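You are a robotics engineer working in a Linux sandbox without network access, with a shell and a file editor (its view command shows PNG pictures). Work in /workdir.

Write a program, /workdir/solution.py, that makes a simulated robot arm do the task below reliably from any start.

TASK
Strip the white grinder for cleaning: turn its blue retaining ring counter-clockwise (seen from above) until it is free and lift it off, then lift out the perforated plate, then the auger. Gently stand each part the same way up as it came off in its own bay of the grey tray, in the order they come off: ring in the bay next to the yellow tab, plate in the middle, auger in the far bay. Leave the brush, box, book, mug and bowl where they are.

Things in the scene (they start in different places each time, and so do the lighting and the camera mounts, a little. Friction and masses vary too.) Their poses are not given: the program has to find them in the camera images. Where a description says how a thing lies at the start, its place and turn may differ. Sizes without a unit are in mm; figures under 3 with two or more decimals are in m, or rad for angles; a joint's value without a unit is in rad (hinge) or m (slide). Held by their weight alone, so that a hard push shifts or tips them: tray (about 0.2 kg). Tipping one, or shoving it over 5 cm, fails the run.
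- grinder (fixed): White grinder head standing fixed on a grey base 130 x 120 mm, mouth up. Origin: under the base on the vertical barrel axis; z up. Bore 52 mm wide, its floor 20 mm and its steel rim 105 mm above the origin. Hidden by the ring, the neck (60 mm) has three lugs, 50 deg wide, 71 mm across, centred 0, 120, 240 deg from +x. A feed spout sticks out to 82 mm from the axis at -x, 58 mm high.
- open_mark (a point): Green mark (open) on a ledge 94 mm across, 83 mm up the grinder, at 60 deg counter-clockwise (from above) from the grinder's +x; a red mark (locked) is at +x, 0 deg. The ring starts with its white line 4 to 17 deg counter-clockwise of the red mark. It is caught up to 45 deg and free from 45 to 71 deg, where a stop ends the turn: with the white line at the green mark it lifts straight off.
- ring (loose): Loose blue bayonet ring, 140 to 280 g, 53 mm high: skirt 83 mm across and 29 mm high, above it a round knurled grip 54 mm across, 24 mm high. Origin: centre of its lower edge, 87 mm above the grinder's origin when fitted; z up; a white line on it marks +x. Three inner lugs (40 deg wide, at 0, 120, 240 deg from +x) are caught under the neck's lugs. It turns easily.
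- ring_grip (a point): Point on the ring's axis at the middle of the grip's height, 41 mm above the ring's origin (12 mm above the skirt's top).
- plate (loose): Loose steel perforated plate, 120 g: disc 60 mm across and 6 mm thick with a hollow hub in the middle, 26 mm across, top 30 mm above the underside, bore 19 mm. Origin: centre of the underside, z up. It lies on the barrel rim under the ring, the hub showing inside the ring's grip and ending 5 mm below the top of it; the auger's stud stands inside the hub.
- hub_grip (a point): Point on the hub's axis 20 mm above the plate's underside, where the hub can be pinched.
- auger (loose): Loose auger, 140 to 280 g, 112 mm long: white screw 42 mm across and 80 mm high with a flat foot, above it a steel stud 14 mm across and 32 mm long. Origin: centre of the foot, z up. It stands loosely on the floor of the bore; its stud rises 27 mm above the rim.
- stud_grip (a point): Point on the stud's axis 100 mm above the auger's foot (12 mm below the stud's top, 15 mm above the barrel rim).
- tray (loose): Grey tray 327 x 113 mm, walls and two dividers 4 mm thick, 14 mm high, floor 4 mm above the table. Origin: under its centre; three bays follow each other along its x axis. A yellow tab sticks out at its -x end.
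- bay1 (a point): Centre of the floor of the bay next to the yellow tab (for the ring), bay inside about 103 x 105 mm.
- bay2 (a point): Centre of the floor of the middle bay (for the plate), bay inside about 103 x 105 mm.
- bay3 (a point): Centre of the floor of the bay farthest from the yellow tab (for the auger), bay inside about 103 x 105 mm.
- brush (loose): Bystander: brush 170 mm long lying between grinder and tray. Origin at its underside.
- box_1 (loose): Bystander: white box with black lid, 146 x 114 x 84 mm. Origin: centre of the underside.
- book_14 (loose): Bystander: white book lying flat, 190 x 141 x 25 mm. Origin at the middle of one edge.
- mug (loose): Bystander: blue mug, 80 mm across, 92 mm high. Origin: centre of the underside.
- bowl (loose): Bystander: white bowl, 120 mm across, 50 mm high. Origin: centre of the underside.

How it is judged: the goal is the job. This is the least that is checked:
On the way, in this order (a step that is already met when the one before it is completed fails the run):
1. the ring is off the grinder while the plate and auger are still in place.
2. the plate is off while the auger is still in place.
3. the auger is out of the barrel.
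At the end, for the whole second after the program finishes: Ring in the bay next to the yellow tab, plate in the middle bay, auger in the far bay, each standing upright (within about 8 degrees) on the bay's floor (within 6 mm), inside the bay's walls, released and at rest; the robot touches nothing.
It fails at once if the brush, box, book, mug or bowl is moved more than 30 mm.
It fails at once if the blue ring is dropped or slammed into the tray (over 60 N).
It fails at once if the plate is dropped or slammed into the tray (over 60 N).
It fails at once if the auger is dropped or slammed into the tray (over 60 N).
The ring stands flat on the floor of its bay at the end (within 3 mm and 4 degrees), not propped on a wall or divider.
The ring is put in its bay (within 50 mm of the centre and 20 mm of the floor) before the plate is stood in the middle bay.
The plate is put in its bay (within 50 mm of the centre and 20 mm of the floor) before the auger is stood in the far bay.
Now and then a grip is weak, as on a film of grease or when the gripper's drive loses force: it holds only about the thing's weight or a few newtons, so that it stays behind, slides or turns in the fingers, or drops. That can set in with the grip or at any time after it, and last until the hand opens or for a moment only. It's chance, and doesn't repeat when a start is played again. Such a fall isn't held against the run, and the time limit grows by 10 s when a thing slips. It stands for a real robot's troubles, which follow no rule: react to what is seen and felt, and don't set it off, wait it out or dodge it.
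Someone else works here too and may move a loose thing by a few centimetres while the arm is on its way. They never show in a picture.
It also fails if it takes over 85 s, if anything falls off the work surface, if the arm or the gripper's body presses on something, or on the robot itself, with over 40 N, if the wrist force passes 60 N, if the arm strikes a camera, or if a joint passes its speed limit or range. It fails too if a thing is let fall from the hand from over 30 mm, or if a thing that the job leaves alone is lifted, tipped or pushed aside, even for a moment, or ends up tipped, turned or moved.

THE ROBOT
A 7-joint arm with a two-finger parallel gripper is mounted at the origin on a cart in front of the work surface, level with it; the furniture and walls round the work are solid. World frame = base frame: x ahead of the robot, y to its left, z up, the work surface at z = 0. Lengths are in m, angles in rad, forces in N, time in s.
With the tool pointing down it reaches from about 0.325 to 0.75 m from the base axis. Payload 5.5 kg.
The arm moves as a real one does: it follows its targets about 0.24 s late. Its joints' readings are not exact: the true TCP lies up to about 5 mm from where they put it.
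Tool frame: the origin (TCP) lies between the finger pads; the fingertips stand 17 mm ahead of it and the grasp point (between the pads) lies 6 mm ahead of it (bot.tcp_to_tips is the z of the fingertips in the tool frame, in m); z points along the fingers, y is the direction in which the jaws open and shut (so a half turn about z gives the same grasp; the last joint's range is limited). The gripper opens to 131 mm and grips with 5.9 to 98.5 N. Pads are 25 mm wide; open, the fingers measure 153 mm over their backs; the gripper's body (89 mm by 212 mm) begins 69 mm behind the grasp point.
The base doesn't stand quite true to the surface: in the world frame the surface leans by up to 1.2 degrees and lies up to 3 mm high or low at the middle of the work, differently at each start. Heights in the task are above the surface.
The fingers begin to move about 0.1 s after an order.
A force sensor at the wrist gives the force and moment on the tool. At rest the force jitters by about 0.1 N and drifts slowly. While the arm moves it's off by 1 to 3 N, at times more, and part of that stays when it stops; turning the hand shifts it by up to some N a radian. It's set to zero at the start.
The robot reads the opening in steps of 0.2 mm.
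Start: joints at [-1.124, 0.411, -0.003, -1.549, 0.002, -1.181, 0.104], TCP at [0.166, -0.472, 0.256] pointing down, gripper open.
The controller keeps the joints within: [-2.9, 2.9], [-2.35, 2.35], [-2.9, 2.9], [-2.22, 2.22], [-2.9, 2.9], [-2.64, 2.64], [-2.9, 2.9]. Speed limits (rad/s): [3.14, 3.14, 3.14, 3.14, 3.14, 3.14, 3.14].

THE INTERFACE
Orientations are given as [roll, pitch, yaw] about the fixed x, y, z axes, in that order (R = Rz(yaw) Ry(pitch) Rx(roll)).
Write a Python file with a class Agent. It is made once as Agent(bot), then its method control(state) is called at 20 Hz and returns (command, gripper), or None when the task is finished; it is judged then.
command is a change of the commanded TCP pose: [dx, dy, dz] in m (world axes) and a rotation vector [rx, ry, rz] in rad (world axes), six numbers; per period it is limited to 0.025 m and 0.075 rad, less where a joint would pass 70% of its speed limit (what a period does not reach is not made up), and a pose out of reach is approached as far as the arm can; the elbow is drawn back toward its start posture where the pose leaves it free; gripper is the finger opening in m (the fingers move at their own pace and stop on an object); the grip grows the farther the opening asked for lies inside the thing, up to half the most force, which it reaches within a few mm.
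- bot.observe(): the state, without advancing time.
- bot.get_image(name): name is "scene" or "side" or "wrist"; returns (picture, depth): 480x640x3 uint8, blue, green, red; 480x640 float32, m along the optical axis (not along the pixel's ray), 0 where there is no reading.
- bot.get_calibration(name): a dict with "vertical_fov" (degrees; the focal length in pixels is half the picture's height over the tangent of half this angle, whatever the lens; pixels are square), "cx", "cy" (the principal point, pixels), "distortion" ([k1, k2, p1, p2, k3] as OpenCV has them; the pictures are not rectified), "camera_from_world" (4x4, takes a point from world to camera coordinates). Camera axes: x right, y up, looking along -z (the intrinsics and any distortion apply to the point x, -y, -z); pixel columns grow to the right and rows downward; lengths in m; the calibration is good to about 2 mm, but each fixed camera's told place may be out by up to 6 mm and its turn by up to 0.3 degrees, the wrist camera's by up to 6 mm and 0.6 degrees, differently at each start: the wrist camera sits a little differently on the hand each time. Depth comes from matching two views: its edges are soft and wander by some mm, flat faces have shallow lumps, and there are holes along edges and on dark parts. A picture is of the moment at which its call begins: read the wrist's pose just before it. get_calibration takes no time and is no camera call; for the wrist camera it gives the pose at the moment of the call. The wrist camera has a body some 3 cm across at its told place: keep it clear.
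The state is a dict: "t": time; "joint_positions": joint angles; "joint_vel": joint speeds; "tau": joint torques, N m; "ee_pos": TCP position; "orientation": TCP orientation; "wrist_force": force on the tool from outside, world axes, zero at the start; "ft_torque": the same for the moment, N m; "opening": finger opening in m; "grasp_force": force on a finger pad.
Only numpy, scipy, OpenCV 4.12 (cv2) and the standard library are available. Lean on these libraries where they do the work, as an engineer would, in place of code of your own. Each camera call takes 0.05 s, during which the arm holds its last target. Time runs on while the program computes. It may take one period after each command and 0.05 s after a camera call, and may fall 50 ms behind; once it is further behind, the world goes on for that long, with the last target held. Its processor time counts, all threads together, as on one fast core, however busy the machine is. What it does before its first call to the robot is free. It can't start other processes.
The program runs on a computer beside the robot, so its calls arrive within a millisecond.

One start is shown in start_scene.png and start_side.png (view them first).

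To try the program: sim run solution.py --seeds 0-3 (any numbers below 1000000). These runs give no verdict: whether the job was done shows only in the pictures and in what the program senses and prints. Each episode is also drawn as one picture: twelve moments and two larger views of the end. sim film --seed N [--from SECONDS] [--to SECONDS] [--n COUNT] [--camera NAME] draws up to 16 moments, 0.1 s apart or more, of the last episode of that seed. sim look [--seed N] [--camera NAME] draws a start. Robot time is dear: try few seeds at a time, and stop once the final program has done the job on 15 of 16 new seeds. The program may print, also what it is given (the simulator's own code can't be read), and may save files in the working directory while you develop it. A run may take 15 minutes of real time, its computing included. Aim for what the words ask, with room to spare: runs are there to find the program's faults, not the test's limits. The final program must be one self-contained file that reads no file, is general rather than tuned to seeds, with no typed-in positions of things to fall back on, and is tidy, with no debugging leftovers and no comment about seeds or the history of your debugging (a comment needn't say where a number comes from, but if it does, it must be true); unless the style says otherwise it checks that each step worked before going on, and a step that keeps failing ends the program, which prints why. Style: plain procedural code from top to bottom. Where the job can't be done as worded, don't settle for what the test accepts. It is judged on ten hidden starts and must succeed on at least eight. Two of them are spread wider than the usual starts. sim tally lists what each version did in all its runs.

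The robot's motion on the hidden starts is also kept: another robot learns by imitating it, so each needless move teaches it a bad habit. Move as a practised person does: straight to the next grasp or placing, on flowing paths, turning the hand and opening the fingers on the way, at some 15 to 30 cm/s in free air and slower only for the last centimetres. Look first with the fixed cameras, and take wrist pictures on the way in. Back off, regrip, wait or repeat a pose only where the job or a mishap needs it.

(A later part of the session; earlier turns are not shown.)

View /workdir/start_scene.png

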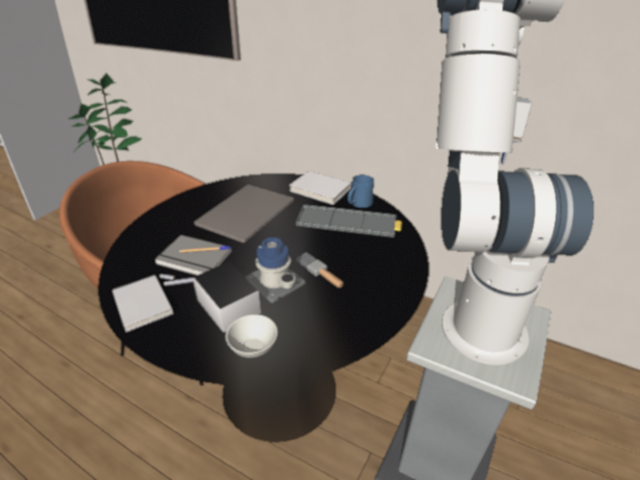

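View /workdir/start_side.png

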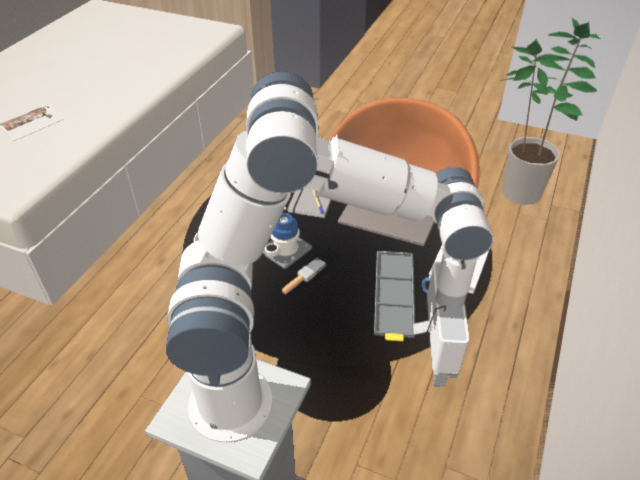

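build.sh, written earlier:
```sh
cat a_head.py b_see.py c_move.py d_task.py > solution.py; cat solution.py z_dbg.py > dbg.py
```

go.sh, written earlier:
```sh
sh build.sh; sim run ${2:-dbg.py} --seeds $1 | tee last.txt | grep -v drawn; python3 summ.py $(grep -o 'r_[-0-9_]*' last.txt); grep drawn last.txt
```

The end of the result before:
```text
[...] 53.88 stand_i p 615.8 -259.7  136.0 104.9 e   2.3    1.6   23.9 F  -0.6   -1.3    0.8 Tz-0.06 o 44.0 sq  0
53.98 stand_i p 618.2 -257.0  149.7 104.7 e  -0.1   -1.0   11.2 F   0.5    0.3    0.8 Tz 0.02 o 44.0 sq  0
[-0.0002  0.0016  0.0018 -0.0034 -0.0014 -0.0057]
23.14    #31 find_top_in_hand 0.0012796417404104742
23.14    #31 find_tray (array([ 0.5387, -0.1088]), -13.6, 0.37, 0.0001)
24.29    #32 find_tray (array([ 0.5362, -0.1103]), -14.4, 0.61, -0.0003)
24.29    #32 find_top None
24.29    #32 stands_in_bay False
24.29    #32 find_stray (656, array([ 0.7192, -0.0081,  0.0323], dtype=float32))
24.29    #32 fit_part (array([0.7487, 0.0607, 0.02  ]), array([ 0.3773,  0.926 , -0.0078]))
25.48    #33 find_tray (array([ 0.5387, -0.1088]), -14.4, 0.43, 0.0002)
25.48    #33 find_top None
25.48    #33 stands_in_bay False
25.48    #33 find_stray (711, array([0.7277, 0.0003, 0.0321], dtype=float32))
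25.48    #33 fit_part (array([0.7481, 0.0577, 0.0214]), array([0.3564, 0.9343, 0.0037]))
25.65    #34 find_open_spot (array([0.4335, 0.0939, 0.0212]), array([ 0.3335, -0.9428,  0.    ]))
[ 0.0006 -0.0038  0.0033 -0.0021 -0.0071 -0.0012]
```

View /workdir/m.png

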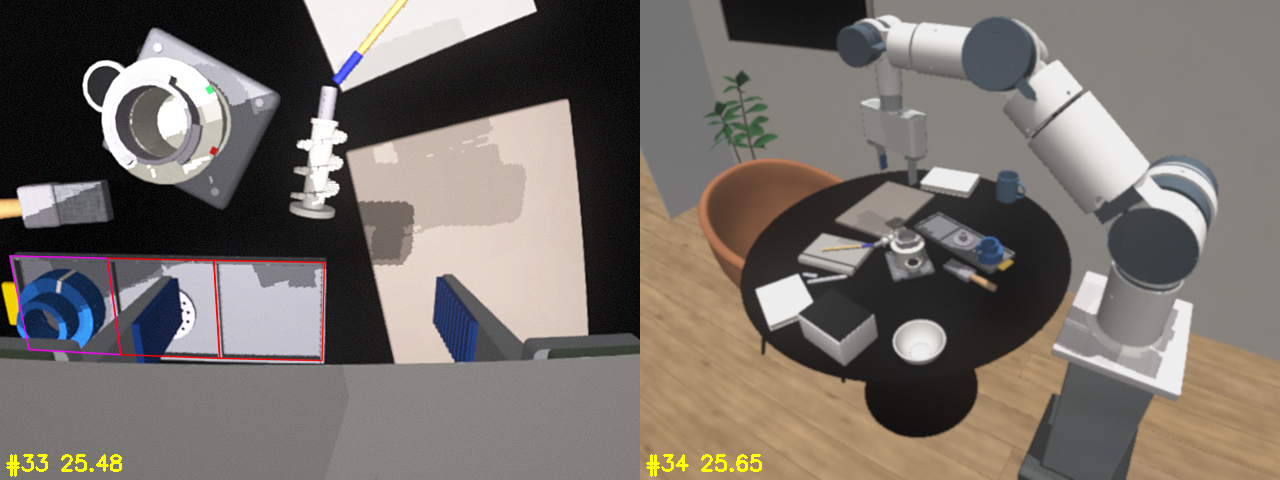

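```bash
cd /workdir; cat > t9.py <<'E'
from ld import *
import glob,os
exec(open('solution.py').read())
np.set_printoptions(precision=1,suppress=True,linewidth=220)
for f in sorted(glob.glob('data/r_*.pkl')):
    n=os.path.basename(f)[:-4]; L,P,r=load(n); S=L['steps']
    u=[s for s in S if s['who'] and s['who'][0]=='unlock_ring'][:30]
    print(n,'Fz',np.array([s['F'][2] for s in u[::2]]).round().astype(int),'Fxy max %.0f'%max(np.hypot(*s['F'][:2]) for s in u))
    tops=[e for e in L['ev'] if e[2]=='find_top' and e[3] is not None]
    g=tops[1][3]; me=r.mount_error; r.mount_error=np.zeros(3); V=[pic(r,*P[i]) for i in (0,1)]; r.mount_error=me
    o=[(find_grinder(V).xy-g[:2])*1000]
    for v in V:
        p=v.points[is_blue(v.image)&(v.points[...,2]>.11)&(v.points[...,2]<.16)&(np.hypot(*(v.points[...,:2]-g[:2]).transpose(2,0,1))<.07)]
        if len(p)>30:
            p=p[p[:,2]>np.percentile(p[:,2],95)-.006]; o.append((np.percentile(p[:,:2],[5,95],axis=0).mean(0)-g[:2])*1000)
    print('     ',*o,end='  ')
    # in-hand estimate against the height at which the part was gripped
    for part in PARTS:
        e=[e for e in L['ev'] if e[2]=='find_top_in_hand' and abs(P[e[1]][1]['opening']-part.width)<.003]
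        if not e: continue
        c=[s for s in S if s['who'] and s['who'][0]=='close_on' and s['t']<e[0][0]][-1]; top=[t for t in tops if t[0]<c['t']][-1][3]
        w=pic(r,*P[e[0][1]]); x,y,z=np.moveaxis(in_tool_frame(w,w.points[240::2,200:440:2]),-1,0)
        b=(abs(y)<.3*part.width)&(abs(x)<part.width/2)&(z>-.015)&(z<TIPS+.004)
        print(part.name,'%.1f'%((c['pose'][2]-top[2])*1000),(np.percentile(z[b],[8,25])-(c['pose'][2]-top[2]))*1000,end=' ')
    print()
E
python3 t9.py
```

```text
r_423_-180 Fz [-3 -2 -2 -2 -2 -3  1  1  1  1  1  1  2  0] Fxy max 3
      [-5.5 -1. ] [-6.1  4.9] [-13.    2.7]  ring -1.7 [-1.7 -0.9] plate -3.2 [0.1 1.8] auger -4.7 [2.6 3.2] 
r_435_51 Fz [-1 -1 -1  1  0  1  6 18 31 23 12  3] Fxy max 10
      [4.5 6. ] [-5.   4.7] [-1.6  8.8]  ring -1.5 [-0.3  0.4] plate -3.6 [0.3 2.7] auger -4.5 [-0.3  0.4] 
r_443_-186 Fz [-3 -3 -3 -3 -2 -3 12 23 17 10  2 -1 -2 -3] Fxy max 8
      [ 1. -2.] [0.6 7.8] [-3.7 -5.3]  ring -3.5 [-0.2  0.4] plate -2.4 [0.3 1.8] auger -5.3 [0.1 0.7] 
r_447_-159 Fz [-1 -2 -1 -2 -1 -1 -1  4 17 21 16 12] Fxy max 5
      [ 1. -6.] [1.4 8. ] [-1.1 -2.8]  ring -1.9 [-0.1  0.5] plate -3.0 [0.1 1.7] auger -4.5 [-0.4  0.3] 
r_488_159 Fz [ 0  0  0  0  0  1  7 22 26 18 10  4 -1 -3] Fxy max 10
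      [2. 0.] [-3.1  5.2]  ring -2.7 [-0.4  0.3] plate -5.8 [0.  1.8] 
r_508_170 Fz [-2 -2 -2 -1 -2  1 18 27 20 13  5  1 -2 -1] Fxy max 12
      [-3.5 -1.5] [-8.6  0.8]  ring -3.9 [-0.3  0.6] plate -2.6 [0.2 1.9] auger -5.6 [-0.3  0.2] 
r_538_-105 Fz [-1  0  0  0  0  0  1  0  0  1  0  1  0  0  0] Fxy max 1
      [-1.5  1.5] [-4.6  4.1] [-5.5  7.9]  ring -1.5 [-0.4  0.2] plate -3.5 [-0.1  1.3] auger -4.0 [-0.6  0.2] 
r_544_185 Fz [-1 -1 -1 -1 -1 -1  6 23 22 15  9  4  1 -1] Fxy max 10
      [-2.  -4.5] [-7.5 -0.9]  ring -2.0 [-0.4  0.3] plate -3.7 [-0.1  2.2] auger -5.1 [-0.3  0.4] 
r_548_-119 Fz [-2 -2 -2 -2 -2 -1  7 24 19 14  9  5] Fxy max 8
      [-6. -7.] [3.3 3.3] [-9.1 -6.7]  ring -3.6 [-0.2  0.5] plate -2.5 [2.5 3.8] auger -5.2 [-0.4  0.3] 
r_551_170 Fz [-2 -2 -3 -3 -3 -2 12 24 21 14  7  2] Fxy max 10
      [-11.   -1.5] [-6.9  8.9]  ring -4.8 [-0.5  0.3] plate -2.9 [-0.1  2.1] auger -5.7 [-0.3  0.3] 
r_555_-200 Fz [-2 -3 -3 -2 -3 -2  6 21 18 12  7  4  2] Fxy max 8
      [-7. 10.] [-4.6 12.9] [-11.6   6.9]  ring -1.3 [-0.3  0.3] plate -3.4 [0.1 1.2] auger -4.9 [-0.4  0.2] 
r_565_125 Fz [ 0 -1 -1 -1  0 -1  2 14 26 22 16 10  6  3] Fxy max 9
      [-17.   -6.5] [2.1 8. ] [-13.2 -13.3]  ring -1.4 [-0.4  0.4] plate -3.7 [0.  2.1] auger -5.5 [-0.6 -0. ] 
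r_621_65 Fz [-1 -2 -2 -2 -3 -3 11 23 20 15 10  5  2] Fxy max 10
      [ 1.5 -1. ] [-2.6  5.1] [-4.3 -0.9]  ring -2.0 [-0.3  0.5] plate -3.7 [0.1 2.3] auger -4.3 [-0.3  0.2] 
r_628_-117 Fz [-3 -1 -2 -2 -2 -3 -1  4  4  3  3  2  1] Fxy max 2
      [-4.5  2. ] [0.4 3.9] [-7.5  3.8]  ring -2.6 [-2.1 -1.3] plate -3.5 [-0.   1.9] auger -4.7 [-0.4  0.4]
```

```bash
cd /workdir; python3 - <<'E'
def sub(s,a,b):
    assert a in s,a
    return s.replace(a,b)
s=open('a_head.py').read()
a=s.index("# Each part is"); b=s.index("TRAY_LENGTH, ")
s=s[:a]+'''# Each part is a round body with a narrower stub on top (width, bore, stub length). The fingers open
# to "spread" and take the stub's upper "bite". The part's underside is at the height "seat" in the
# grinder, and is free of it above the height "clear".
RING = Record(name="ring", bay=0, radius=0.0415, height=0.053, width=0.054, bore=0.040, stub=0.024,
              spread=0.084, bite=0.017, seat=0.087, clear=0.135)
PLATE = Record(name="plate", bay=1, radius=0.030, height=0.030, width=0.026, bore=0.019, stub=0.024,
               spread=0.056, bite=0.017, seat=0.105, clear=0.132)
AUGER = Record(name="auger", bay=2, radius=0.021, height=0.112, width=0.014, bore=0.0, stub=0.032,
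               spread=0.044, bite=0.021, seat=0.020, clear=0.105)
PARTS = (RING, PLATE, AUGER)
AUGER_CORE = Record(**{**vars(AUGER), "radius": 0.010})                  # without its flights
AUGER_SCREW = Record(**{**vars(AUGER), "width": 0.042, "spread": 0.054})  # gripped by its flights

'''+s[b:]
s=sub(s,"SQUEEZE, CLEARANCE = 0.008, 0.030","SQUEEZE = 0.008")
open('a_head.py','w').write(s)

s=open('b_see.py').read()
s=sub(s,'''    core = Record(**{**vars(part), "radius": AUGER_CORE})\n''','')
s=sub(s,"distance_to_part(points, core,","distance_to_part(points, AUGER_CORE,")
s=sub(s,"np.percentile(z[between], 25)","np.percentile(z[between], 10)")
a=s.index("def find_grinder"); b=s.index("    offset = points[:, :2] - centre")
s=s[:a]+'''def find_grinder(views):
    """Rough place of the grinder, and the open mark's bearing going by the spout; or None."""
    for view in views:
        reach, height = np.hypot(view.points[..., 0], view.points[..., 1]), view.points[..., 2]
        ring = view.points[is_blue(view.image) & (abs(height - 0.135) < 0.025) & (abs(reach - 0.55) < 0.3)]
        if len(ring) > 60:
            break
    else:
        return None
    ring = ring[np.hypot(*(ring - np.median(ring, axis=0))[:, :2].T) < 0.06]
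    face = ring[ring[:, 2] > np.percentile(ring[:, 2], 95) - 0.006]
    centre = np.percentile(face[:, :2], [5, 95], axis=0).mean(0)

    points = np.vstack([view.points[abs(view.points[..., 2] - 0.052) < 0.012] for view in views])
'''+s[b:]
s=sub(s,"(radius < 0.088) & (abs(points[:, 2] - 0.052) < 0.012)","(radius < 0.088)")
s=sub(s,"xy=np.array(centre)","xy=centre")
open('b_see.py','w').write(s)

s=open('c_move.py').read()
a=s.index("def yaw_for_tray")
s=s[:a]+'''def yaw_for_tray(tray, bay, pitch, yaw):
    """The reachable yaw nearest to a given one that keeps the long gripper body in line with the tray."""
    bearing = np.arctan2(bay[1], bay[0])
    square = bearing + wrap(tray.yaw + np.array([1, -1]) * np.pi / 2 - bearing)
    yaws = np.clip(square, bearing - WRIST_RANGE, bearing + WRIST_RANGE)
    wrist_reach = np.hypot(*(bay[:2, None] + HAND_LENGTH * np.sin(pitch) * heading(yaws)))
    strain = np.maximum(wrist_reach - OUTER_REACH + 0.03, 0) + (abs(yaws - square) > 0.25)
    return yaws[np.argmin(abs(yaws - yaw) + 200 * strain)]

'''
open('c_move.py','w').write(s)

s=open('d_task.py').read()
s=s.replace("part.width + CLEARANCE","part.spread")
s=sub(s,'''    askew = abs(wrap(2 * (yaws + turn - world.tray.yaw) + np.pi))
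    return yaws[np.argmin(10 * hidden + askew)]''','''    at_tray = yaw_for_tray(world.tray, bay_centre(world.tray, RING), 0, yaws[hidden.argmin()] + turn + 0.4)
    return yaws[np.argmin(10 * hidden + abs(yaws + turn - at_tray))]''')
s=sub(s,'''        grinder.mark, grinder.mark_seen = mark, True
''','''        grinder.mark, grinder.mark_seen = mark, True
    elif grinder.line is not None and not grinder.mark_seen:
        grinder.mark = grinder.line + USUAL_TURN
''')
s=sub(s,"turn = 0.75 if","turn = USUAL_TURN if")
s=sub(s,"0.012 if seen or known else 0.025","0.012 if seen or known else 0.035")
s=sub(s,"0.25 < abs(yaw_for_ring(world) - yaw) < 2.5:","abs(wrap(yaw - grinder.line)) > 0.6:")
s=sub(s,'''        if grinder.line is None or not grinder.mark_seen:
            return False
''','''        if grinder.line is None or not grinder.mark_seen:
            look_at_ring(grinder, take_picture(robot, "wrist"))
        if grinder.line is None or not grinder.mark_seen:
            return False
''')
s=sub(s,'''        deadline = move(robot, 0.7 * TRAVEL_SPEED, yaw=goal) + 0.6
''','''        deadline = move(robot, TURN_SPEED, yaw=goal, z=planned(robot)[2] + TURN_SAG) + 0.6
''')
s=sub(s,'''    arrival = move(robot, TRAVEL_SPEED, xy=bay[:2], yaw=yaw_for_tray(robot, world.tray, bay))
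''','''    yaw = yaw_for_tray(world.tray, bay, *planned(robot)[4:])
    arrival = move(robot, TRAVEL_SPEED, xy=bay[:2], yaw=yaw)
''')
s=sub(s,'''            if tray is not None:
                seen, world.tray, bay = True, tray, bay_centre(tray, part)
''','''            if tray is not None:
                yaw = np.clip(yaw + wrap(tray.yaw - world.tray.yaw), *allowed_yaws(bay)[[0, -1]])
                seen, world.tray, bay = True, tray, bay_centre(tray, part)
''')
s=sub(s,"xy=bay[:2], yaw=yaw_for_tray(robot, world.tray, bay))","xy=bay[:2], yaw=yaw)")
s=sub(s,"not landed and np.hypot(*left[:2]) < 0.003 and abs(left[2]) < 0.015:","not landed and (abs(left) < [0.003, 0.003, 0.015, 0.1, 0.1, 0.1]).all():")
s=sub(s,"    robot.origin[2] -= 0.001\n","")
s=sub(s,"def hand_fits(obstacles, pose, width):","def hand_fits(obstacles, pose, part):")
s=sub(s,'''    outward = abs(y) - width / 2
    fingers = (abs(x) < 0.015) & (outward > 0) & (outward < CLEARANCE / 2 + 0.012) & (z < TIPS)
''','''    fingers = (abs(x) < 0.015) & (abs(y) > part.width / 2) & (abs(y) < part.spread / 2 + 0.012) & (z < TIPS)
''')
s=sub(s,"[0][0], AUGER.width + 0.02)","[0][0], AUGER)")
s=sub(s,'''    screw = Record(**{**vars(AUGER), "width": 2 * AUGER.radius})\n''','')
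s=sub(s,"product(((screw, 0.065), (screw, 0.09), (AUGER, 0.014)), flips)","product(((AUGER_SCREW, 0.065), (AUGER_SCREW, 0.095), (AUGER, 0.014)), flips)")
s=s.replace("held.width)","held)").replace("hand_fits(obstacles, pose, part.width)","hand_fits(obstacles, pose, part)")
open('d_task.py','w').write(s)
s=open('a_head.py').read()
s=sub(s,"OPEN_ANGLE = np.radians(60)","OPEN_ANGLE, USUAL_TURN = np.radians(60), np.radians(45)")
s=sub(s,"METRES_PER_RADIAN = 0.22\n","METRES_PER_RADIAN = 0.22    # puts turning and travelling on one scale of speed\nTURN_SPEED, TURN_SAG = 0.175, 0.0015    # the arm sags a little while it turns the hand\n")
open('a_head.py','w').write(s)
E
sh build.sh; python3 -m pyflakes solution.py 2>&1 | head; awk 'length>112{print FILENAME": "FNR": "length}' solution.py; cat solution.py | sed -n '330,720p'; sh go.sh 10,20-22
```

```text
solution.py: 898: 114
solution.py: 902: 113
def find_top_in_hand(view, part):
    """How far along the fingers the held part's top lies, or None if nothing shows there."""
    x, y, z = np.moveaxis(in_tool_frame(view, view.points[240::2, 200:440:2]), -1, 0)
    between = ((abs(y) < 0.3 * part.width) & (abs(x) < part.width / 2) & (z > -0.015) & (z < TIPS + 0.004))
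    return np.percentile(z[between], 10) if between.sum() > 20 else None


def raised_points(view, lowest):
    """The points of a picture that stand on the table above a height, without the hand."""
    points = view.points[::2, ::2] if view.name == "wrist" else view.points
    depth = ((points - view.eye) @ view.axes[:, 2]).astype(np.float32)
    jump = cv2.morphologyEx(np.nan_to_num(depth), cv2.MORPH_GRADIENT, np.ones((2, 2), np.uint8))
    points = points[(points[..., 2] > lowest) & (points[..., 2] < 0.18) & (jump < 0.012)]
    points = points[(np.hypot(*points[:, :2].T) > 0.2) & (np.hypot(*points[:, :2].T) < 1.0)]
    return points[~is_hand(view, points)]


def find_stray(view, world, part, near):
    """The points of the heap nearest to a place that was not there at the start, or None."""
    ground = world.grinder.z if view.name == "wrist" else 0.0
    points = raised_points(view, ground + TRAY_RIM + 0.005)
    above = points - [0, 0, ground]
    radius = np.hypot(*(points[:, :2] - world.grinder.xy).T)
    known = cKDTree(world.clutter).query(above, distance_upper_bound=0.012)[0] < np.inf
    known |= (radius < 0.05) & (above[:, 2] < RIM_HEIGHT + 0.003)
    for other in PARTS[part.bay + 1:]:
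        known |= (radius < other.width / 2 + 0.005) & (above[:, 2] < other.seat + other.height + 0.003)
    for other in PARTS[:part.bay]:
        apart = points - bay_centre(world.tray, other)
        known |= (np.hypot(*apart[:, :2].T) < other.radius + 0.008) & (apart[:, 2] < other.height + 0.004)
    points = points[~known]

    cells = np.clip(((points[:, :2] + 1) / 0.005).astype(int), 0, 399)
    taken = np.zeros((400, 400), np.uint8)
    taken[tuple(cells.T)] = 1
    count, labels = cv2.connectedComponents(cv2.dilate(taken, np.ones((2, 2), np.uint8)))
    heaps = [points[labels[tuple(cells.T)] == label] for label in range(1, count)]
    least = 80 if view.name == "wrist" else 25
    heaps = [heap for heap in heaps if len(heap) > least and np.ptp(heap[:, :2], axis=0).max() < 0.16
             and np.percentile(heap[:, 2], 80) > ground + 0.025]
    heap = min(heaps, key=lambda heap: np.linalg.norm(heap[:, :2].mean(0) - near), default=None)
    if heap is not None and part is PLATE:
        # The disc is lower than the tray's walls, so it is gathered from round the hub.
        low = raised_points(view, ground + 0.003)
        disc = (low[:, 2] < ground + TRAY_RIM + 0.005) & (np.hypot(*(low - heap.mean(0))[:, :2].T) < 0.024)
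        heap = np.vstack([heap, low[disc]])
    return heap


def distance_to_part(points, part, top, axis):
    """Signed distance of the points from the part: a stub and a body round a common bore."""
    down = (top - points) @ axis
    out = np.linalg.norm(points - top + down[:, None] * axis, axis=1)
    inner = part.bore / 2 - out if part.bore else -np.inf
    distances = []
    for radius, start in ((part.width / 2, 0), (part.radius, part.stub)):
        across, along = np.maximum(out - radius, inner), np.maximum(start - down, down - part.height)
        distances.append(np.hypot(np.maximum(across, 0), np.maximum(along, 0))
                         + np.minimum(np.maximum(across, along), 0))
    return np.minimum(*distances)


def fit_part(part, heap, eye):
    """Centre of the top face and axis of the part that best explains a heap seen from eye, or None."""
    points = heap[np.linspace(0, len(heap) - 1, 300).astype(int)].astype(float)
    sight = (heap.mean(0) - eye) / np.linalg.norm(heap.mean(0) - eye)

    def misfit(guess):
        length = np.linalg.norm(guess[3:])
        top, axis = guess[:3], guess[3:] / length
        error = distance_to_part(points, part, top, axis)
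        if part is AUGER:
            # Its points may lie on a flight, between core and outline, but hardly behind its axis.
            inner = distance_to_part(points, AUGER_CORE, top, axis)
            on_flight = np.maximum(np.minimum(-error, inner), 0)
            behind = np.maximum((points - top) @ (sight - (sight @ axis) * axis), 0) * (1 - (sight @ axis) ** 2)
            error = np.maximum(error, 0) - np.minimum(inner, 0) + 0.2 * on_flight + 0.3 * behind
        return np.r_[error, 0.01 * (length - 1)]

    def refine(start, steps):
        return least_squares(misfit, start, loss="soft_l1", f_scale=0.001, max_nfev=steps,
                             x_scale=[0.03] * 3 + [1] * 3)

    fits = []
    for lean, count in ((0, 1), (0.45, 5), (1.57, 6)) + (() if part is AUGER else ((2.3, 3), (np.pi, 1))):
        for angle in np.arange(count) * 2 * np.pi / count:
            axis = np.r_[np.sin(lean) * heading(angle), np.cos(lean)]
            centre = heap.mean(0) + sight * np.sin(lean) * part.radius / 2
            fits.append(refine(np.r_[centre + axis * np.percentile((heap - centre) @ axis, 98), axis], 12))
    fits = [fit for fit in fits if part is not AUGER or fit.x[5] > -0.4]    # it can't stand on its stud
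    finals = [refine(fit.x, 40) for fit in sorted(fits, key=lambda fit: fit.cost)[:3]]
    best = min(finals, key=lambda fit: fit.cost, default=None)
    if best is None or np.percentile(abs(best.fun), 75) > 0.002:
        return None
    top, axis = best.x[:3], best.x[3:] / np.linalg.norm(best.x[3:])
    along = (heap - top) @ axis
    on_stub = (along > -part.stub / 2) & (distance_to_part(heap, part, top, axis) < 0.002)
    return top + (np.percentile(along[on_stub], 90) * axis if on_stub.sum() > 20 else 0), axis


# ---------------------------------------------------------------- moving
# The planned path is a sum of smooth strokes, so that moves blend and can be corrected in flight.

def planned(robot, time=np.inf):
    """The planned pose at a time; by default, where the plan ends."""
    pose = robot.origin.copy()
    for start, cruise, ramp, change in robot.strokes:
        spans = np.clip(min(time - start, cruise + ramp) - np.array([0, cruise]), 0, None)
        covered = np.where(spans > ramp, spans - ramp / 2,
                           spans / 2 - ramp / (2 * np.pi) * np.sin(np.pi * spans / ramp))
        pose += change * (covered[0] - covered[1]) / cruise
    return pose


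def remaining(robot):
    """What is left of the plan."""
    return planned(robot) - planned(robot, robot.time)


def move(robot, speed, xy=None, z=None, yaw=None, tilt=None, at=None):
    """Add a stroke to the given coordinates, now or at a later time; return when it ends."""
    end = planned(robot)
    goal = end.copy()
    for index, value in ((slice(0, 2), xy), (2, z), (slice(3, 5), tilt), (5, yaw)):
        if value is not None:
            goal[index] = value
    change = goal - end
    length = max(np.linalg.norm(change[:3]), np.linalg.norm(change[3:]) * METRES_PER_RADIAN)
    ramp = np.clip(np.sqrt(length / 0.7), 0.15, 0.35)
    cruise = max(length / speed, ramp)
    start = robot.bot.observe()["t"] if at is None else at
    robot.strokes.append((start, cruise, ramp, change))
    return start + cruise + ramp


def halt(robot, where_it_is=False):
    """Drop the rest of the plan, and if asked also the lead that the target has on the arm."""
    robot.origin = planned(robot, robot.time)
    if where_it_is:
        robot.origin[:3] = robot.pose[:3]
    robot.strokes = []


def step(robot, touching=False):
    """Send one period of the plan and read the new state.

    In free air the steady difference between the summed commands and the readings is tracked
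    and taken out. The gain starts high, since the controller's first target is not reported.
    """
    before = robot.bot.observe()["t"]
    target = planned(robot, before + PERIOD)
    target[:2] *= max(1, INNER_REACH / np.hypot(*target[:2]))
    change = target - robot.offset - robot.sent
    change[:3] *= 0.0245 / max(0.0245, np.linalg.norm(change[:3]))
    change[3:] *= 0.073 / max(0.073, np.linalg.norm(change[3:]))
    turn = Rotation.from_matrix(tool_axes(robot.sent + change) @ tool_axes(robot.sent).T).as_rotvec()
    robot.sent = robot.sent + change
    robot.history = robot.history[-9:] + [(before, robot.sent)]
    yield np.r_[robot.level.T @ change[:3], robot.level.T @ turn], robot.grip

    state = robot.bot.observe()
    for time in np.arange(robot.time + 0.005, state["t"], 0.01) - ARM_DELAY:
        due = [sent for when, sent in robot.history if when <= time] or [robot.history[0][1]]
        robot.expected += (due[-1] - robot.expected) * (1 - np.exp(-0.01 / ARM_SMOOTHING))
    yaw = robot.pose[5]
    robot.time, robot.pose, robot.opening = state["t"], read_pose(robot, state), state["opening"]
    robot.pose[5] = yaw + wrap(robot.pose[5] - yaw)
    robot.force, robot.torque = robot.level @ state["wrist_force"], robot.level @ state["ft_torque"]
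    if not touching:
        robot.free_steps += 1
        robot.offset += (robot.pose - robot.expected - robot.offset) / min(robot.free_steps, 60)


def comply(robot, axes=(1, 1, 1)):
    """One period in contact, giving way to the force that exceeds a dead band."""
    push = (robot.force - robot.free_force) * axes
    push -= np.clip(push, -2, 2)
    robot.origin[:3] += np.clip(2e-5 * push, -0.0005, 0.0005)
    yield from step(robot, touching=True)


def follow(robot, until):
    """Follow the plan until a time. Stops and returns False if the hand runs into something."""
    free_force = robot.force
    while robot.time < until:
        yield from step(robot)
        if np.linalg.norm(robot.force - free_force) > JAM_FORCE / 2:
            halt(robot, where_it_is=True)
            return False
    return True


def allowed_yaws(xy, spare=0.0):
    """The yaws that the last joint allows at xy, with an angle to spare counter-clockwise."""
    return np.arctan2(xy[1], xy[0]) + np.arange(-WRIST_RANGE, WRIST_RANGE - spare, 0.02)


def yaw_for_tray(tray, bay, pitch, yaw):
    """The reachable yaw nearest to a given one that keeps the long gripper body in line with the tray."""
    bearing = np.arctan2(bay[1], bay[0])
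    square = bearing + wrap(tray.yaw + np.array([1, -1]) * np.pi / 2 - bearing)
    yaws = np.clip(square, bearing - WRIST_RANGE, bearing + WRIST_RANGE)
    wrist_reach = np.hypot(*(bay[:2, None] + HAND_LENGTH * np.sin(pitch) * heading(yaws)))
    strain = np.maximum(wrist_reach - OUTER_REACH + 0.03, 0) + (abs(yaws - square) > 0.25)
    return yaws[np.argmin(abs(yaws - yaw) + 200 * strain)]


# ---------------------------------------------------------------- taking a part off the grinder

class GiveUp(Exception):
    """The job can't go on; the message says why."""


def seated_top(grinder, part):
    return np.r_[grinder.xy, grinder.z + part.seat + part.height]


def grasp_height(part, top):
    return top[2] - part.bite + TIPS


def holding(robot, part):
    return robot.opening > part.width - SQUEEZE / 2


def yaw_for_ring(world):
    """A yaw with the white line in the wrist camera's view, ending the turn in line with the tray."""
    grinder = world.grinder
    turn = USUAL_TURN if grinder.line is None else wrap(grinder.mark - grinder.line)
    yaws = allowed_yaws(grinder.xy, max(turn, 0) + 0.1)
    hidden = np.maximum(abs(wrap(yaws - grinder.mark + turn)) - 0.45, 0)
    at_tray = yaw_for_tray(world.tray, bay_centre(world.tray, RING), 0, yaws[hidden.argmin()] + turn + 0.4)
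    return yaws[np.argmin(10 * hidden + abs(yaws + turn - at_tray))]


def look_at_ring(grinder, view):
    """Update the bearings of the white line and the open mark from a wrist picture."""
    grinder.line, mark = find_ring_angles(view, grinder)
    if mark is not None:
        grinder.mark, grinder.mark_seen = mark, True
    elif grinder.line is not None and not grinder.mark_seen:
        grinder.mark = grinder.line + USUAL_TURN


def reach_for(robot, world, part):
    """Fly to a part on the grinder and lower the open fingers round it. Returns its top, or None."""
    grinder = world.grinder
    top = seated_top(grinder, part)
    hover = top[2] + TIPS + 0.022
    if planned(robot)[2] < hover:
        move(robot, LIFT_SPEED, z=hover)
    while remaining(robot)[2] > 0.075:
        yield from step(robot)

    yaw = np.clip(planned(robot)[5], *allowed_yaws(top)[[0, -1]])
    if part is RING:
        yaw = yaw_for_ring(world)
    robot.grip = part.spread
    arrival = move(robot, TRAVEL_SPEED, xy=top[:2], yaw=yaw, tilt=(0, 0))
    fall_time = (planned(robot)[2] - hover) / LIFT_SPEED + 0.25
    move(robot, LIFT_SPEED, z=hover, at=max(robot.time, arrival - fall_time))

    # The descent waits for a sighting unless the grinder has already been seen from close by.
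    known = grinder.touched and part is not RING
    seen, lowered, next_look = False, None, arrival - (0.1 if known else 0.7)
    while seen or robot.time < arrival + 1.0:
        if robot.time >= next_look and (not seen or robot.pose[2] - TIPS > top[2] - 0.002):
            view = take_picture(robot, "wrist")
            next_look = robot.time + LOOK_INTERVAL
            found = find_top(view, part, top, 0.012 if seen or known else 0.035)
            if found is not None and grinder.touched and abs(found[2] - seated_top(grinder, part)[2]) > 0.005:
                break
            if found is not None:
                if not grinder.touched:
                    grinder.xy, grinder.z = found[:2], found[2] - part.seat - part.height
                if part is RING:
                    look_at_ring(grinder, view)
                    if grinder.line is not None and abs(wrap(yaw - grinder.line)) > 0.6:
                        yaw = yaw_for_ring(world)
                move(robot, TRAVEL_SPEED, xy=found[:2], z=planned(robot)[2] + found[2] - top[2], yaw=yaw)
                seen, top = True, found

        left, error = remaining(robot), abs(robot.pose - planned(robot))
        if not lowered and (seen or known) and np.hypot(*left[:2]) < 0.006 and abs(left[2]) < 0.015:
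            lowered = move(robot, CLOSE_SPEED, z=grasp_height(part, top))
        elif lowered and seen:
            there = np.hypot(*error[:2]) < 0.002 and error[2] < 0.004 and error[5] < 0.05
            if there or (robot.time > lowered + 0.8 and error[:3].max() < 0.005):
                return top
            if robot.time > lowered + 3.0:
                break
        yield from step(robot)
        if robot.force[2] > JAM_FORCE / 2:
            break
    halt(robot, where_it_is=True)
    return None


def close_on(robot, part):
    """Close the fingers, letting the hand centre itself. Returns whether the part is between them."""
    robot.grip, robot.free_force = part.width - SQUEEZE, robot.force
    deadline, before = robot.time + 1.0, np.inf
    while robot.time < deadline:
        yield from comply(robot)
        if robot.opening < part.width + 0.003 and abs(robot.opening - before) < 0.0003:
            break
        before = robot.opening
    return holding(robot, part) and robot.opening < part.width + 0.004


def open_from(robot, part):
    """Open the fingers until they are clear of the part."""
    robot.grip = max(robot.grip, part.spread)
    deadline = robot.time + 1.5
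    while robot.opening < part.width + 0.003:
        if robot.time > deadline:
            raise GiveUp("the fingers do not open")
        yield from step(robot, touching=True)


def unlock_ring(robot, world):
    """Turn the gripped ring until its line is seen at the open mark. Returns whether it is."""
    grinder = world.grinder
    for _ in range(TRIES):
        if grinder.line is None or not grinder.mark_seen:
            look_at_ring(grinder, take_picture(robot, "wrist"))
        if grinder.line is None or not grinder.mark_seen:
            return False
        if abs(wrap(grinder.mark - grinder.line)) < 0.07:
            return True
        goal = planned(robot)[5] + wrap(grinder.mark - grinder.line)
        free_torque = robot.torque[2]
        deadline = move(robot, TURN_SPEED, yaw=goal, z=planned(robot)[2] + TURN_SAG) + 0.6
        while abs(goal - robot.pose[5]) > 0.05 and robot.time < deadline:
            yield from comply(robot)
            if abs(robot.torque[2] - free_torque) > STOP_TORQUE:
                halt(robot)
                robot.origin[5] = goal = robot.pose[5]
        look_at_ring(grinder, take_picture(robot, "wrist"))
        if grinder.line is not None and abs(wrap(grinder.mark - grinder.line)) < 0.14:
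            return True

        print("ring: it did not follow the turn, regripping")
        yield from open_from(robot, RING)
        height = grasp_height(RING, seated_top(grinder, RING))
        end = move(robot, TRAVEL_SPEED, xy=grinder.xy, z=height, yaw=yaw_for_ring(world))
        if not (yield from follow(robot, end + 0.2)):
            return False
        look_at_ring(grinder, take_picture(robot, "wrist"))
        if not (yield from close_on(robot, RING)):
            return False
    return False


def lift(robot, part, height):
    """Raise the gripped part until it is nearly at a TCP height. Returns whether it comes along."""
    start = robot.pose[2]
    move(robot, LIFT_SPEED, z=height)
    while remaining(robot)[2] > 0.016 and holding(robot, part):
        yield from comply(robot, axes=(1, 1, 0))
        if robot.free_force[2] - robot.force[2] > JAM_FORCE:
            halt(robot, where_it_is=True)
            end = move(robot, LANDING_SPEED, z=start + 0.002)
            while robot.time < end:
                yield from comply(robot)
            return False
    return holding(robot, part)


def take_off_grinder(robot, world, part):
    """Take a part off the grinder. Returns how far its underside hangs below the TCP, or None."""
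    top = yield from reach_for(robot, world, part)
    if top is None:
        if not world.grinder.touched:
            raise GiveUp("the fingers could not be brought round the ring")
        print(f"{part.name}: it is not in its place on the grinder")
        return None
    world.grinder.touched = True
    if not (yield from close_on(robot, part)):
        print(f"{part.name}: it is not between the fingers")
        return None
    if part is RING and not (yield from unlock_ring(robot, world)):
        print("ring: its white line is not seen at the open mark")
        return None
    hang = robot.pose[2] - top[2] + part.height
    if not (yield from lift(robot, part, world.grinder.z + part.clear + hang + 0.026)):
        print(f"{part.name}: it did not come up with the hand")
        return None
    return hang


seed 10: ran (29.37 s, 0.22 s of it while the program computed)
  peaks (forces smoothed over 0.04 s; joint_speed as a share of its limit): {'wrist_N': 23.06, 'joint_speed': 0.35}
  printed:
    ring: stands in its bay at 10.8 s
    plate: stands in its bay at 19.1 s
    auger: stands in its bay at 28.0 s
    log r_482_164 t 28.02
seed 20: ran (27.85 s, 0.1 s of it while the program computed)
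  peaks (forces smoothed over 0.04 s; joint_speed as a share of its limit): {'wrist_N': 23.84, 'joint_speed': 0.24}; upsets: ['tray was moved 26 mm at 7.0 s']
  printed:
    ring: stands in its bay at 9.6 s
    plate: stands in its bay at 17.5 s
    auger: stands in its bay at 26.5 s
    log r_591_-273 t 26.5
seed 21: ran (24.86 s, 0.16 s of it while the program computed)
  peaks (forces smoothed over 0.04 s; joint_speed as a share of its limit): {'wrist_N': 25.29, 'joint_speed': 0.32}
  printed:
    ring: stands in its bay at 9.8 s
    plate: stands in its bay at 16.4 s
    auger: stands in its bay at 23.5 s
    log r_589_120 t 23.51
seed 22: ran (24.32 s, 0.33 s of it while the program computed)
  peaks (forces smoothed over 0.04 s; joint_speed as a share of its limit): {'wrist_N': 17.17, 'joint_speed': 0.25}
  printed:
    ring: stands in its bay at 8.9 s
    plate: stands in its bay at 15.3 s
    auger: stands in its bay at 23.0 s
    log r_420_-59 t 22.98
4 run
r_482_164 reac@0.4:2 clos@4.3:4 unlo@4.6:24 lift@6.1:5 carr@6.5:5 let_@10.3:16 open@10.5:8 stan@10.7:1 reac@10.9:3 clos@14.0:5 lift@14.4:9 carr@14.7:4 let_@18.6:12 open@18.9:13 stan@19.0:1 reac@19.2:3 clos@22.4:4 lift@22.8:7 carr@23.5:4 let_@27.1:8 open@27.2:12 stan@27.4:1
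   angles [[-14, 28], [-16, 25], [-17, 26], [-19, 25], [-19, 25], [26, 26]]
   tray 509,-272,16(0.37) None 515,-291,17(0.37) 515,-291,16(0.54) 515,-291,16(0.58) 515,-291,16(0.47) None 517,-291,17(0.34) 515,-293,17(0.57) 515,-293,17(0.58) 515,-293,17(0.53) 515,-291,17(0.37) None 517,-293,17(0.42) 516,-295,16(0.54) 516,-295,17(0.51) 516,-295,17(0.45)
   hand [-2.8, -2.8, -2.8, -2.7, -2.7, -0.8, -0.8, -0.8, -0.7, -0.7, -0.8, -5.4, -5.4, -5.2, -5.3, -5.2]
   tops 484,158,143.0 485,159,142.8 486,159,142.5 487,160,142.4 487,159,142.4 408,-321,60.9 485,159,137.2 485,160,137.3 512,-295,38.1 485,160,134.3 485,160,134.5 618,-269,120.7
r_591_-273 reac@0.3:3 clos@3.2:2 unlo@3.6:14 lift@5.0:4 carr@5.5:7 let_@9.1:28 open@9.3:2 stan@9.4:1 reac@9.7:3 clos@12.8:4 lift@13.2:9 carr@13.5:4 let_@17.1:14 open@17.2:10 stan@17.4:1 reac@17.6:3 clos@20.9:3 lift@21.2:10 carr@21.9:4 let_@25.6:10 open@25.7:9 stan@25.9:2
   angles [[23, None], [23, 63], [23, 64], [63, 63]]
   tray 505,179,21(0.48) 507,180,23(0.34) 488,196,23(0.51) 489,198,23(0.63) 488,200,23(0.51) 488,200,22(0.42) 488,196,23(0.34) 488,196,23(0.66) 489,198,23(0.59) 489,198,23(0.57) 488,200,23(0.44) 488,194,23(0.40) 489,197,23(0.59) 489,197,23(0.53) 491,197,23(0.41) 489,197,23(0.39)
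   hand [-2.7, -2.7, -2.8, -2.8, -2.7, -0.1, -0.3, -0.1, -0.3, -0.2, -5.3, -5.4, -5.4, -5.4, -5.3]
   tops None 595,-273,139.3 596,-273,139.7 597,-273,140.1 385,159,57.1 597,-272,135.3 596,-273,135.0 485,199,34.1 597,-272,132.5 596,-273,132.3 590,238,116.7
r_589_120 reac@0.4:3 clos@4.4:1 unlo@4.7:22 lift@6.1:4 carr@6.6:11 let_@9.3:28 open@9.5:6 stan@9.7:0 reac@9.9:3 clos@12.2:2 lift@12.6:3 carr@12.9:5 let_@15.8:17 open@16.1:13 stan@16.3:1 reac@16.5:3 clos@19.0:1 lift@19.3:5 carr@20.0:4 let_@22.6:10 open@22.7:10 stan@22.9:1
   angles [[-18, 20], [-20, 19], [-21, 19], [-22, 19], [-22, 19], [19, 19]]
   tray 524,-88,-14(0.36) 528,-89,-18(0.25) 528,-91,-17(0.35) 526,-91,-18(0.55) 524,-90,-18(0.51) 524,-90,-18(0.41) None 528,-89,-17(0.29) 525,-93,-17(0.56) 525,-93,-17(0.57) 524,-90,-17(0.49) 528,-89,-17(0.26) 527,-93,-17(0.44) 525,-93,-17(0.54) 525,-95,-17(0.45)
   hand [-2.3, -2.4, -2.4, -2.3, -2.3, -0.6, -0.6, -0.6, -0.5, -0.6, -5.3, -5.3, -5.2, -5.2]
   tops 589,115,138.4 590,116,138.9 592,116,139.2 592,117,139.4 593,117,139.4 417,-57,56.7 591,119,134.3 592,119,134.2 525,-93,33.9 591,118,131.3 592,119,131.5 630,-125,116.6
r_420_-59 reac@0.5:4 clos@3.6:2 unlo@3.9:15 lift@5.3:4 carr@5.8:6 let_@8.4:19 open@8.6:1 stan@8.7:0 reac@9.0:3 clos@11.1:4 lift@11.5:7 carr@11.8:7 let_@14.7:19 open@15.0:14 stan@15.2:1 reac@15.4:2 clos@17.8:3 lift@18.2:7 carr@18.9:4 let_@21.9:10 open@22.2:10 stan@22.3:2
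   angles [[None, None], [37, None], [36, 77], [36, 76], [35, 77], [75, 77]]
   tray 486,189,14(0.53) 492,189,17(0.37) 494,192,16(0.67) 496,193,16(0.59) 496,193,16(0.50) 496,193,16(0.40) 494,190,17(0.42) 494,190,16(0.66) 496,191,17(0.59) 496,191,17(0.55) 496,191,17(0.39) 494,190,17(0.63) 497,189,17(0.62) 497,189,16(0.51) 497,189,17(0.43)
   hand [-1.6, -1.7, -1.6, -1.5, -1.5, -0.1, 0.1, 0.1, 0.1, 0.1, -4.8, -4.8, -4.9, -4.7]
   tops 428,-65,147.8 430,-64,147.9 431,-63,147.8 432,-63,147.7 432,-63,147.7 386,162,64.5 431,-62,142.5 431,-63,142.6 495,194,42.2 432,-61,139.6 431,-62,139.8 599,219,125.3
seed 10 drawn, picture: /workdir/pics/film_33_10.png
seed 20 drawn, picture: /workdir/pics/film_33_20.png
seed 21 drawn, picture: /workdir/pics/film_33_21.png
seed 22 drawn, picture: /workdir/pics/film_33_22.png
```

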